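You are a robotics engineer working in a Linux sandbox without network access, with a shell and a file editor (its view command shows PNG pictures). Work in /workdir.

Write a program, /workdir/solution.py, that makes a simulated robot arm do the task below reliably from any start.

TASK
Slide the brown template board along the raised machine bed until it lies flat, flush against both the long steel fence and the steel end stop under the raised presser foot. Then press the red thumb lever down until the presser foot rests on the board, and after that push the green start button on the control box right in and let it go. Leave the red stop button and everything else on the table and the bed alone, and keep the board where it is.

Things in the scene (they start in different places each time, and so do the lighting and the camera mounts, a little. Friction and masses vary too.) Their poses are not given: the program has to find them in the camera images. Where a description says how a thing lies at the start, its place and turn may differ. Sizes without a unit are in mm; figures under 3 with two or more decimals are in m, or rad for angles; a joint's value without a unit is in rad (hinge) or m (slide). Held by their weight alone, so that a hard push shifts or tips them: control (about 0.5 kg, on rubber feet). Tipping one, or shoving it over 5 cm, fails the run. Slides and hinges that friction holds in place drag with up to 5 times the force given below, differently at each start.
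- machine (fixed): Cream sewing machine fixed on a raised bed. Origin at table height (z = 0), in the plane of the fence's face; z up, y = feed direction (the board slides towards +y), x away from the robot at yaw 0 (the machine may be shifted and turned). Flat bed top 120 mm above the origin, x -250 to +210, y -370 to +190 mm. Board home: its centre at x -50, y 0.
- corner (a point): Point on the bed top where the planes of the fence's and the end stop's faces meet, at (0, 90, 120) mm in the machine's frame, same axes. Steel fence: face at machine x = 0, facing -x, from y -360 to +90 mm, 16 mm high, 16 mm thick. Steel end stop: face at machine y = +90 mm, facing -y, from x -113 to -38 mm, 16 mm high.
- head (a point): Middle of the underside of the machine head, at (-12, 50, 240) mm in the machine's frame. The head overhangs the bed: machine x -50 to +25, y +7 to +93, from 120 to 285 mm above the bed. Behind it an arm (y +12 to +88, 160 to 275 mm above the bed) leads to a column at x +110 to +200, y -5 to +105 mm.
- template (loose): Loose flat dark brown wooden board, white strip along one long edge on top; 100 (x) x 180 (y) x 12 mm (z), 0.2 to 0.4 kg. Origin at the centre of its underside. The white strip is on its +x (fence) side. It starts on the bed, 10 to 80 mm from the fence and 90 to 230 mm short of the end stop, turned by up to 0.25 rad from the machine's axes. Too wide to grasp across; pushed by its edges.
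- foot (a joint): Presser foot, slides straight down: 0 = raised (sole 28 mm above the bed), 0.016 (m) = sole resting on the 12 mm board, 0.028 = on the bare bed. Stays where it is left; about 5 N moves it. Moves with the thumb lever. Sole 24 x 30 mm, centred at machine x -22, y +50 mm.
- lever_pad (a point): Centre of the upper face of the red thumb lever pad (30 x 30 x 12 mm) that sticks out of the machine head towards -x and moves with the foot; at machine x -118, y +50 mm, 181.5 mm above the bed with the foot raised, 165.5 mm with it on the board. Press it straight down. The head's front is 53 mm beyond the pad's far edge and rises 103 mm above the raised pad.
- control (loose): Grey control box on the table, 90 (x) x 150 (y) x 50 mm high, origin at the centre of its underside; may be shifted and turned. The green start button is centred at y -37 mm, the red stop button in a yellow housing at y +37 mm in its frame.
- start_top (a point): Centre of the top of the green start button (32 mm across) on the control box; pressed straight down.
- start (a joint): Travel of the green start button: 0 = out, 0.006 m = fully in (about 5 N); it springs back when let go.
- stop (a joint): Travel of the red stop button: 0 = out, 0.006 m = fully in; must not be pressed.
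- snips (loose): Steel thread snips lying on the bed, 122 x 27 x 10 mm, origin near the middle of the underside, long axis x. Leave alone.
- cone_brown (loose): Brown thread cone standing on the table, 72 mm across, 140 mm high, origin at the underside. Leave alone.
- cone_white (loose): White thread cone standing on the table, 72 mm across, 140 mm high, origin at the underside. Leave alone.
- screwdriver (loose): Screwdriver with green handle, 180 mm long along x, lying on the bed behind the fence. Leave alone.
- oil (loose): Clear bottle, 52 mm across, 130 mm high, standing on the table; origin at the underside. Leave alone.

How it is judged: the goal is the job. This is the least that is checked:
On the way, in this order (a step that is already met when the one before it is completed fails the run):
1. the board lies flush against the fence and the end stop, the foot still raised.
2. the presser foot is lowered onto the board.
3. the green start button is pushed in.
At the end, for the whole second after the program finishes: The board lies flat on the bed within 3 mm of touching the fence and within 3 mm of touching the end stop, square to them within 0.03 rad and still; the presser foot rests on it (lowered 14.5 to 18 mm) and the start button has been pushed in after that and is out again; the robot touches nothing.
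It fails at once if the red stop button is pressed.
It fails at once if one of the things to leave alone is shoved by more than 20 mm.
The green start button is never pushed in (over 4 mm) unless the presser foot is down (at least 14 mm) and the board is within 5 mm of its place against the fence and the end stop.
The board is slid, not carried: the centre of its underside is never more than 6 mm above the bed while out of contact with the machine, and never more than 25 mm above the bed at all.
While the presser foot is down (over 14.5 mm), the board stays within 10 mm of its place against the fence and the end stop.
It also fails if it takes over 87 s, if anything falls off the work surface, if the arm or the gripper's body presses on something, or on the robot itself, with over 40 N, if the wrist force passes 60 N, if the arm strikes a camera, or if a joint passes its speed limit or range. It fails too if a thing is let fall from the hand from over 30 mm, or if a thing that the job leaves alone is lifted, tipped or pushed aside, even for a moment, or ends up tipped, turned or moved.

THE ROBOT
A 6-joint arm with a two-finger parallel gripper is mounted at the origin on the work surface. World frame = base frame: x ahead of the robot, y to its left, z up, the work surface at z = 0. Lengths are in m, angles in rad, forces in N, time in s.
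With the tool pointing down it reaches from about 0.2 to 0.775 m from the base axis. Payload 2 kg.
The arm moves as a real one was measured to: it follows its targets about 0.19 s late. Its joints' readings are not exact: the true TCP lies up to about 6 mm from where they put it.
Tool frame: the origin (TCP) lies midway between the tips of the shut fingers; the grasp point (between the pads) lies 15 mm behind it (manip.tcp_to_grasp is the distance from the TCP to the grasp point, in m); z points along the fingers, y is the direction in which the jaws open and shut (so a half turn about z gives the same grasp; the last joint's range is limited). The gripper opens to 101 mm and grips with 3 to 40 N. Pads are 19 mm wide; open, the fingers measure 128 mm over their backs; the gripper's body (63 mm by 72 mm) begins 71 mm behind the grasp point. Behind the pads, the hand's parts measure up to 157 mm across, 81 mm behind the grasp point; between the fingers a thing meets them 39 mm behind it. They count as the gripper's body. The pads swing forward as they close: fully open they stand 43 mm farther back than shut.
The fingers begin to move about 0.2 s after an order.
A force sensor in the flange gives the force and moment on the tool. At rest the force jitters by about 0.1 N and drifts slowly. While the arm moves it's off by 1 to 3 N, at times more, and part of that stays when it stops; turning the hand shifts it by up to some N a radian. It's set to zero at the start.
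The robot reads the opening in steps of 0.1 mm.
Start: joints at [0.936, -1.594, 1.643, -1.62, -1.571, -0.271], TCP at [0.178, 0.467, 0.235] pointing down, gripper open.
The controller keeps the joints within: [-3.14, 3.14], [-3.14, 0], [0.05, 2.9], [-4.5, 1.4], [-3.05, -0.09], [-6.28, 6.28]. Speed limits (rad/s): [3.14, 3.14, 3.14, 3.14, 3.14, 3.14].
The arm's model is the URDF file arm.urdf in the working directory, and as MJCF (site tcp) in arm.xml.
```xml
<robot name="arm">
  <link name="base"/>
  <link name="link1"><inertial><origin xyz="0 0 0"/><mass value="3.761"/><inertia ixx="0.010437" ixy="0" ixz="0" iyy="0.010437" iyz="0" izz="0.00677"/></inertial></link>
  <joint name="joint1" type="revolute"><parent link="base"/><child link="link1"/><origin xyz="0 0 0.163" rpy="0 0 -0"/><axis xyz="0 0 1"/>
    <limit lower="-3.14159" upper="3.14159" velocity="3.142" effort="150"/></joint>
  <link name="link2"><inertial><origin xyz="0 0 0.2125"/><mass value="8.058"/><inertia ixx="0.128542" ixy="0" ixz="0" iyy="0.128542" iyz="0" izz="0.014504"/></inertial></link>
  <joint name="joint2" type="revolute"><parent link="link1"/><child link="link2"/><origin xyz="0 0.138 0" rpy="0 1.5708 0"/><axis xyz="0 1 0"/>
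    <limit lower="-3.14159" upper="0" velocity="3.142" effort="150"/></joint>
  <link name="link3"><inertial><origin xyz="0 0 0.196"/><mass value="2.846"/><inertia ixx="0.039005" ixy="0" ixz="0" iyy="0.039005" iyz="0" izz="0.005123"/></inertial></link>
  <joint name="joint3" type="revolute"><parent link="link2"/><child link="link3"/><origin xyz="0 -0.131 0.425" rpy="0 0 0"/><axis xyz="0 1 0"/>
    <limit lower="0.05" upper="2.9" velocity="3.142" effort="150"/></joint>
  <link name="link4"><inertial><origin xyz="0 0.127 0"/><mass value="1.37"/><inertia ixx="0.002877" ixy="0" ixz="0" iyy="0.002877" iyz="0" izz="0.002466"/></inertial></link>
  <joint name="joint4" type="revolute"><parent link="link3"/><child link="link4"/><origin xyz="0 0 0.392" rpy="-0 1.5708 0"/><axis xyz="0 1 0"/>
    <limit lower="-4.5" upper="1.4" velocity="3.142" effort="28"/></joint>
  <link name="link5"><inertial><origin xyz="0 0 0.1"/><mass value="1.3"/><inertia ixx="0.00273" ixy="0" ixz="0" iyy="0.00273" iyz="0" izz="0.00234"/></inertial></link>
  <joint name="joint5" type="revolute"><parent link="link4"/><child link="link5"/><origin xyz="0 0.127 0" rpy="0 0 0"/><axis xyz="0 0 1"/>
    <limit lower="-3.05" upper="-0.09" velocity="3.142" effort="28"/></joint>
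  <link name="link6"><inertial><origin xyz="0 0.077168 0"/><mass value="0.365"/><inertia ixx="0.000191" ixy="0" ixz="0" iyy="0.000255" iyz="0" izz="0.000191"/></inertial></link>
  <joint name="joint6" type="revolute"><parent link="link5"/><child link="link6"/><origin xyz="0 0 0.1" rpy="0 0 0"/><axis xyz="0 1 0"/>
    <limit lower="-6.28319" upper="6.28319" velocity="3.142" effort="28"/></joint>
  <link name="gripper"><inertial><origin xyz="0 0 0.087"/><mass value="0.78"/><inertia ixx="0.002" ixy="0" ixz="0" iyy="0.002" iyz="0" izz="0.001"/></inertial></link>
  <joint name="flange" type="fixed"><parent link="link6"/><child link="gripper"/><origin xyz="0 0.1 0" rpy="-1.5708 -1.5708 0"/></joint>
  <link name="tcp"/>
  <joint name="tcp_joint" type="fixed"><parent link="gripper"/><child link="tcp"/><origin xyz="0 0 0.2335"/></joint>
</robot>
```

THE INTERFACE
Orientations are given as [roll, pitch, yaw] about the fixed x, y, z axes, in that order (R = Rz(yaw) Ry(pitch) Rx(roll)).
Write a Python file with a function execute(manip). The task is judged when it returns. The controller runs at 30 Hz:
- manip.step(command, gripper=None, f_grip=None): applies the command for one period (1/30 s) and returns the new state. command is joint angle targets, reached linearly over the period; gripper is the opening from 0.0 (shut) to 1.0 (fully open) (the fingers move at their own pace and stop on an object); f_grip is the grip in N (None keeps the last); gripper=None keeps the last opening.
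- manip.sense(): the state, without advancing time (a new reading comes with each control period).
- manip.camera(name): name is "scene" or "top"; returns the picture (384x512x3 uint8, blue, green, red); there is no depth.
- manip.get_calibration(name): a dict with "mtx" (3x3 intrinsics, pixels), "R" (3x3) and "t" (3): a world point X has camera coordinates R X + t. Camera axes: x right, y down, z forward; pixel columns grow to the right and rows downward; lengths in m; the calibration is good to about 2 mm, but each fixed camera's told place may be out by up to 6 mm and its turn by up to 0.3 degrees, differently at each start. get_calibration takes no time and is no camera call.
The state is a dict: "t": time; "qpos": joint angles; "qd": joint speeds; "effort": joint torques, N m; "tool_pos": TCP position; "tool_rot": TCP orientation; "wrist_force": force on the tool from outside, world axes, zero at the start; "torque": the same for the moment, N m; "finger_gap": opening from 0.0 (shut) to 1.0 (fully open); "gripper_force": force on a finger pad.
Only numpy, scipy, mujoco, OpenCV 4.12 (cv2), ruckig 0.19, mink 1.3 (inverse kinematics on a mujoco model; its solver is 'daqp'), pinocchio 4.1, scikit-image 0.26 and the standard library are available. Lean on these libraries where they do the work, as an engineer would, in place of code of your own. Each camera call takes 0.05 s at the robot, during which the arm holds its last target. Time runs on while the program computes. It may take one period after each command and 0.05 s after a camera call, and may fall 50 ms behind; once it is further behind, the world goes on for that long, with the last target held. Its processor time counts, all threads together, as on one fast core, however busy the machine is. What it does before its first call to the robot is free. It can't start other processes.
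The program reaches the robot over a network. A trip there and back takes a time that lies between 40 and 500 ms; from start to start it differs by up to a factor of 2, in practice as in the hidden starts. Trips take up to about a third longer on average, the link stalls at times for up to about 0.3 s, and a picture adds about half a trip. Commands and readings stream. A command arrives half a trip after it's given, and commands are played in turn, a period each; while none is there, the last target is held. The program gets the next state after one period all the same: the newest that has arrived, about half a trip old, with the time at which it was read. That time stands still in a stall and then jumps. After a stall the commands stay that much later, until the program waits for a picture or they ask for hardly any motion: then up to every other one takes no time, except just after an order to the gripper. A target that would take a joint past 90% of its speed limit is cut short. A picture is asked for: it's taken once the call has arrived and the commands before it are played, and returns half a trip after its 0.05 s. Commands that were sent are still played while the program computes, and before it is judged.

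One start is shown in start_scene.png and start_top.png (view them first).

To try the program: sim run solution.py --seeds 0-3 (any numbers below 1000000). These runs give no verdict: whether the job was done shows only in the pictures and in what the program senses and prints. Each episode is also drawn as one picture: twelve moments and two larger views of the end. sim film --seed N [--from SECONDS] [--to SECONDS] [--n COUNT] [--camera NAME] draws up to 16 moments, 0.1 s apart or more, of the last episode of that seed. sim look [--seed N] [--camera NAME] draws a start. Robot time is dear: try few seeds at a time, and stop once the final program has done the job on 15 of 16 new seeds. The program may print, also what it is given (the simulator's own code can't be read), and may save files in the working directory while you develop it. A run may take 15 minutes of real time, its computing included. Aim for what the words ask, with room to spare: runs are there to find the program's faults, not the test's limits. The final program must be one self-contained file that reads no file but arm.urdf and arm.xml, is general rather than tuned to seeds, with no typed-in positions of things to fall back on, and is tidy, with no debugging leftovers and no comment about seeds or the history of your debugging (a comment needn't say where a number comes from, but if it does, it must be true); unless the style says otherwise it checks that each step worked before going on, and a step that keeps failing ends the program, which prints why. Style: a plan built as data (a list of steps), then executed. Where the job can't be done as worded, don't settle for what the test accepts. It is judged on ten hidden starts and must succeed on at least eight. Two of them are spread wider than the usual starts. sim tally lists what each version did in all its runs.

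```bash
cd /workdir; ls -la; cat arm.xml; sim --help; nproc
```

View /workdir/start_scene.png

View /workdir/start_top.png

```text
total 520
drwxr-xr-x  3 agent agent   4096 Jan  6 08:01 .
drwxr-xr-x 23 root  root    4096 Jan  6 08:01 ..
-rw-r--r--  1 agent agent   2854 Jan  1  1970 arm.urdf
-rw-r--r--  1 agent agent   1909 Jan  1  1970 arm.xml
drwxr-xr-x  2 agent agent   4096 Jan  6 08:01 pics
-rw-r--r--  1 agent agent 256950 Jan  1  1970 start_scene.png
-rw-r--r--  1 agent agent 252374 Jan  1  1970 start_top.png
<mujoco model="arm">
  <compiler angle="radian" eulerseq="XYZ"/>
  <worldbody>
    <body name="link1" pos="0 0 0.163" euler="0 0 -0">
      <joint name="joint1" axis="0 0 1" range="-3.14159 3.14159" armature="2.91"/>
      <inertial pos="0 0 0" mass="3.761" fullinertia="0.010437 0.010437 0.00677 0 0 0"/>
      <body name="link2" pos="0 0.138 0" euler="0 1.5708 0">
        <joint name="joint2" axis="0 1 0" range="-3.14159 0" armature="2.91"/>
        <inertial pos="0 0 0.2125" mass="8.058" fullinertia="0.128542 0.128542 0.014504 0 0 0"/>
        <body name="link3" pos="0 -0.131 0.425" euler="0 0 0">
          <joint name="joint3" axis="0 1 0" range="0.05 2.9" armature="2.58"/>
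          <inertial pos="0 0 0.196" mass="2.846" fullinertia="0.039005 0.039005 0.005123 0 0 0"/>
          <body name="link4" pos="0 0 0.392" euler="-0 1.5708 0">
            <joint name="joint4" axis="0 1 0" range="-4.5 1.4" armature="0.302"/>
            <inertial pos="0 0.127 0" mass="1.37" fullinertia="0.002877 0.002877 0.002466 0 0 0"/>
            <body name="link5" pos="0 0.127 0" euler="0 0 0">
              <joint name="joint5" axis="0 0 1" range="-3.05 -0.09" armature="0.297"/>
              <inertial pos="0 0 0.1" mass="1.3" fullinertia="0.00273 0.00273 0.00234 0 0 0"/>
              <body name="link6" pos="0 0 0.1" euler="0 0 0">
                <joint name="joint6" axis="0 1 0" range="-6.28319 6.28319" armature="0.292"/>
                <inertial pos="0 0.077168 0" mass="0.365" fullinertia="0.000191 0.000255 0.000191 0 0 0"/>
                <body name="gripper" pos="0 0.1 0" euler="-1.5708 -1.5708 0">
                  <inertial pos="0 0 0.087" mass="0.78" diaginertia="0.002 0.002 0.001"/>
                  <site name="tcp" pos="0 0 0.2335"/>
                </body>
              </body>
            </body>
          </body>
        </body>
      </body>
    </body>
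  </worldbody>
</mujoco>usage: sim [-h] {run,look,film,tally} ...

positional arguments:
  {run,look,film,tally}

options:
  -h, --help            show this help message and exit
4
```

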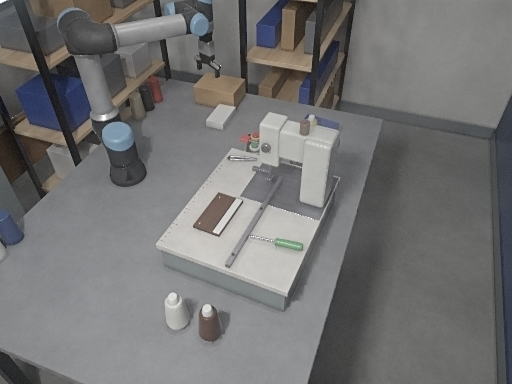

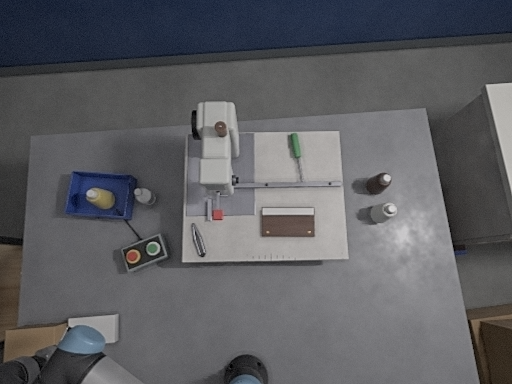

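```bash
cd /workdir; for c in run look film tally; do sim $c --help; done; ls pics; python -c "
import cv2
a=cv2.imread('start_top.png')[90:290,100:370];b=cv2.imread('start_scene.png')[100:320,140:360]
cv2.imwrite('/tmp/a.png',cv2.resize(a,None,fx=5,fy=5,interpolation=cv2.INTER_CUBIC))
cv2.imwrite('/tmp/b.png',cv2.resize(b,None,fx=5,fy=5,interpolation=cv2.INTER_CUBIC))"
```

View /tmp/a.png

View /tmp/b.png

```text
usage: sim run [-h] [--seeds SEEDS] [--film] program

positional arguments:
  program

options:
  -h, --help     show this help message and exit
  --seeds SEEDS
  --film
usage: sim look [-h] [--seed SEED] [--camera CAMERA]

options:
  -h, --help       show this help message and exit
  --seed SEED
  --camera CAMERA
usage: sim film [-h] [--seed SEED] [--from START] [--to STOP] [--n N]
                [--camera CAMERA]

options:
  -h, --help       show this help message and exit
  --seed SEED
  --from START
  --to STOP
  --n N
  --camera CAMERA
usage: sim tally [-h] [program]

positional arguments:
  program

options:
  -h, --help  show this help message and exit
```

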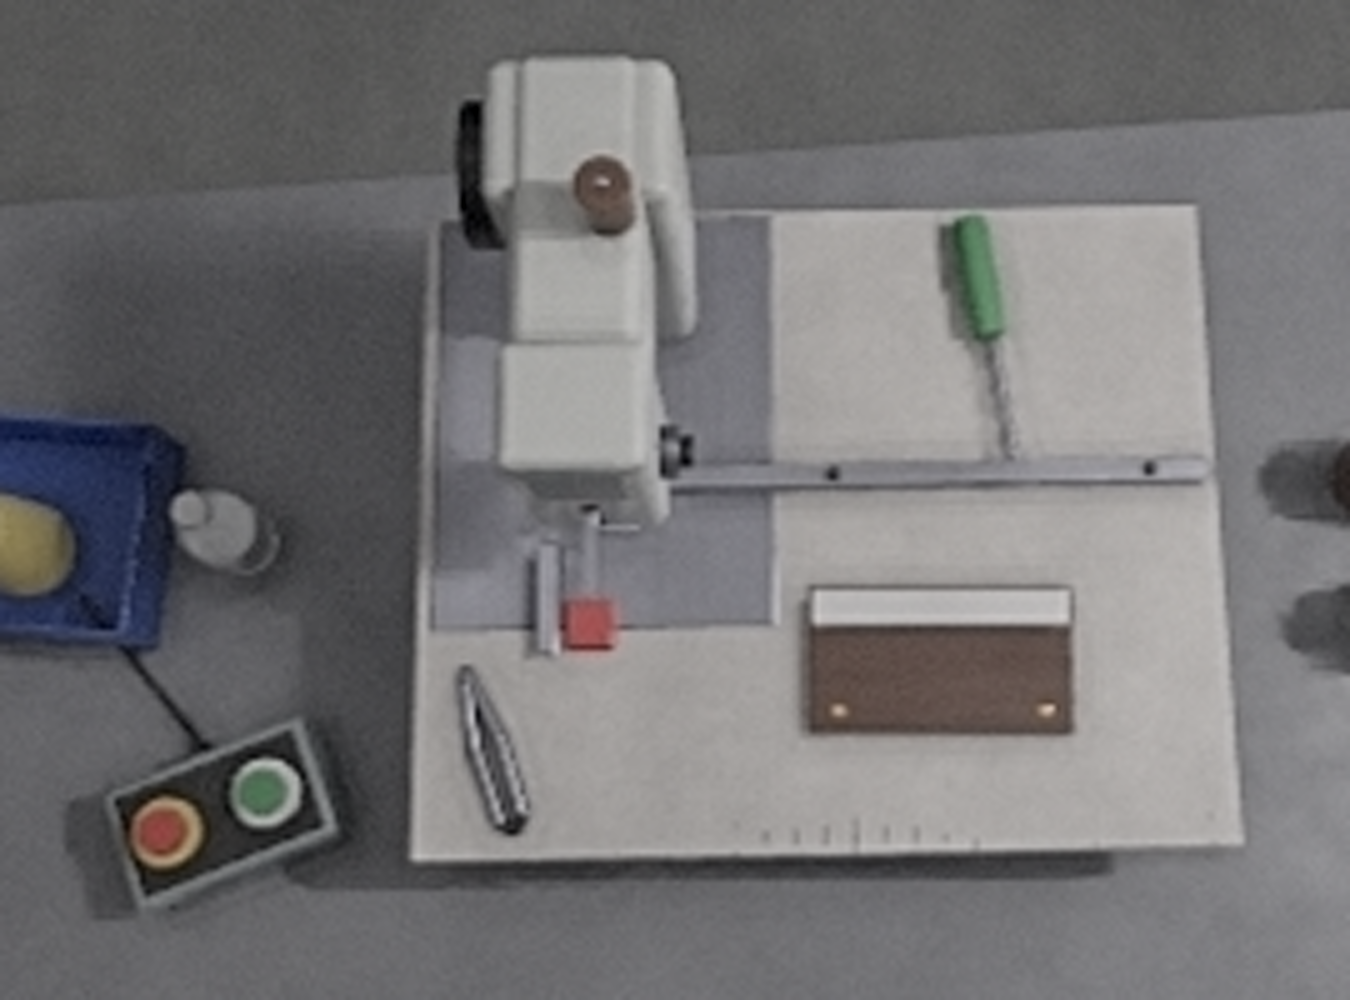

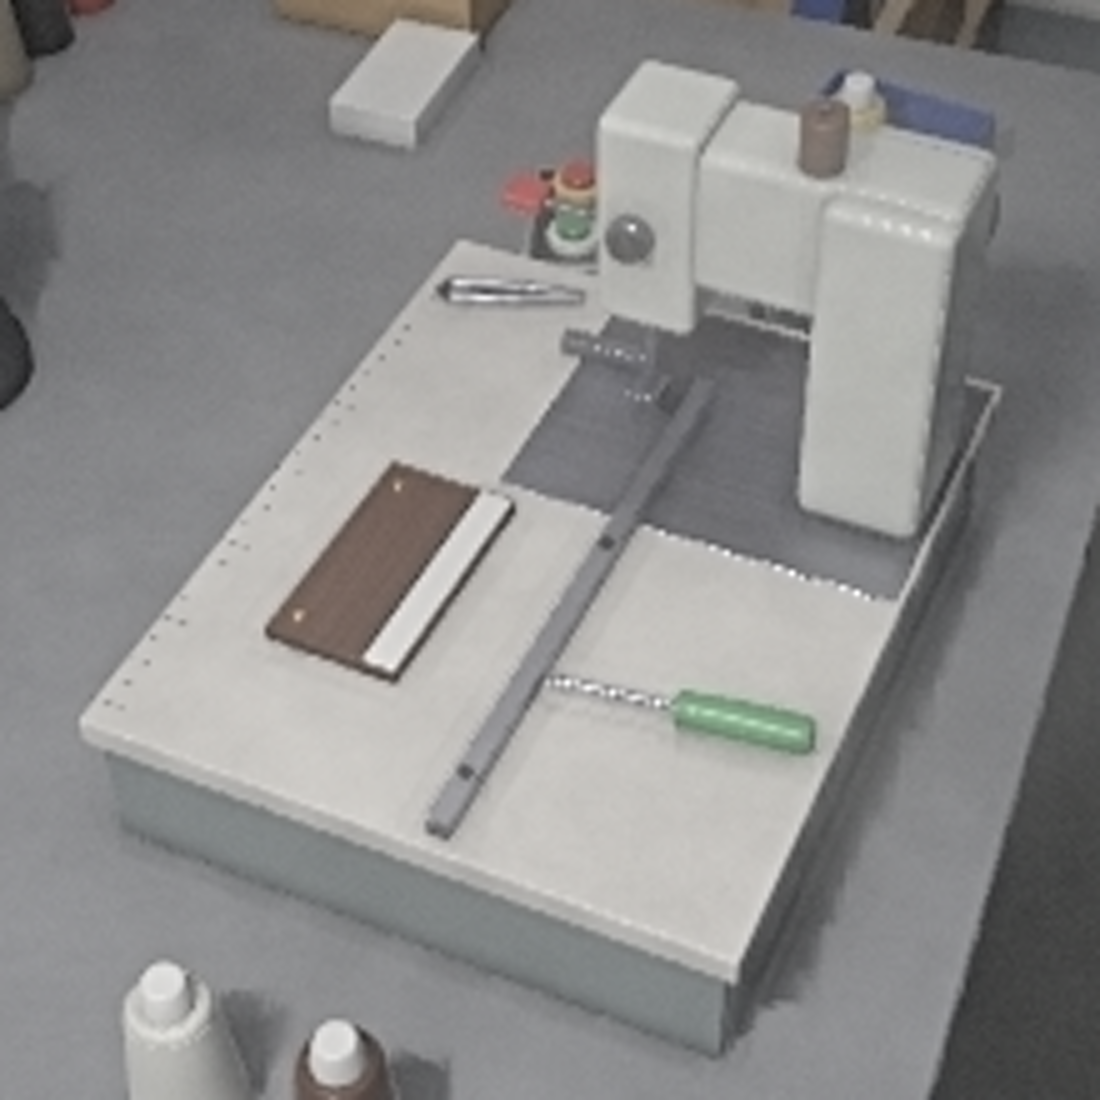

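```bash
cd /workdir; time sim look --seed 1 --camera top; sim look --seed 2; ls -la pics
```

```text
picture: /workdir/pics/look_1.png
picture: /workdir/pics/look_2.png
total 516
drwxr-xr-x 2 agent agent   4096 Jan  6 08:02 .
drwxr-xr-x 3 agent agent   4096 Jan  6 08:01 ..
-rw-r--r-- 1 agent agent 248521 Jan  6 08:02 look_1.png
-rw-r--r-- 1 agent agent 270272 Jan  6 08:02 look_2.png

real	0m9.008s
user	0m0.034s
sys	0m0.008s
```

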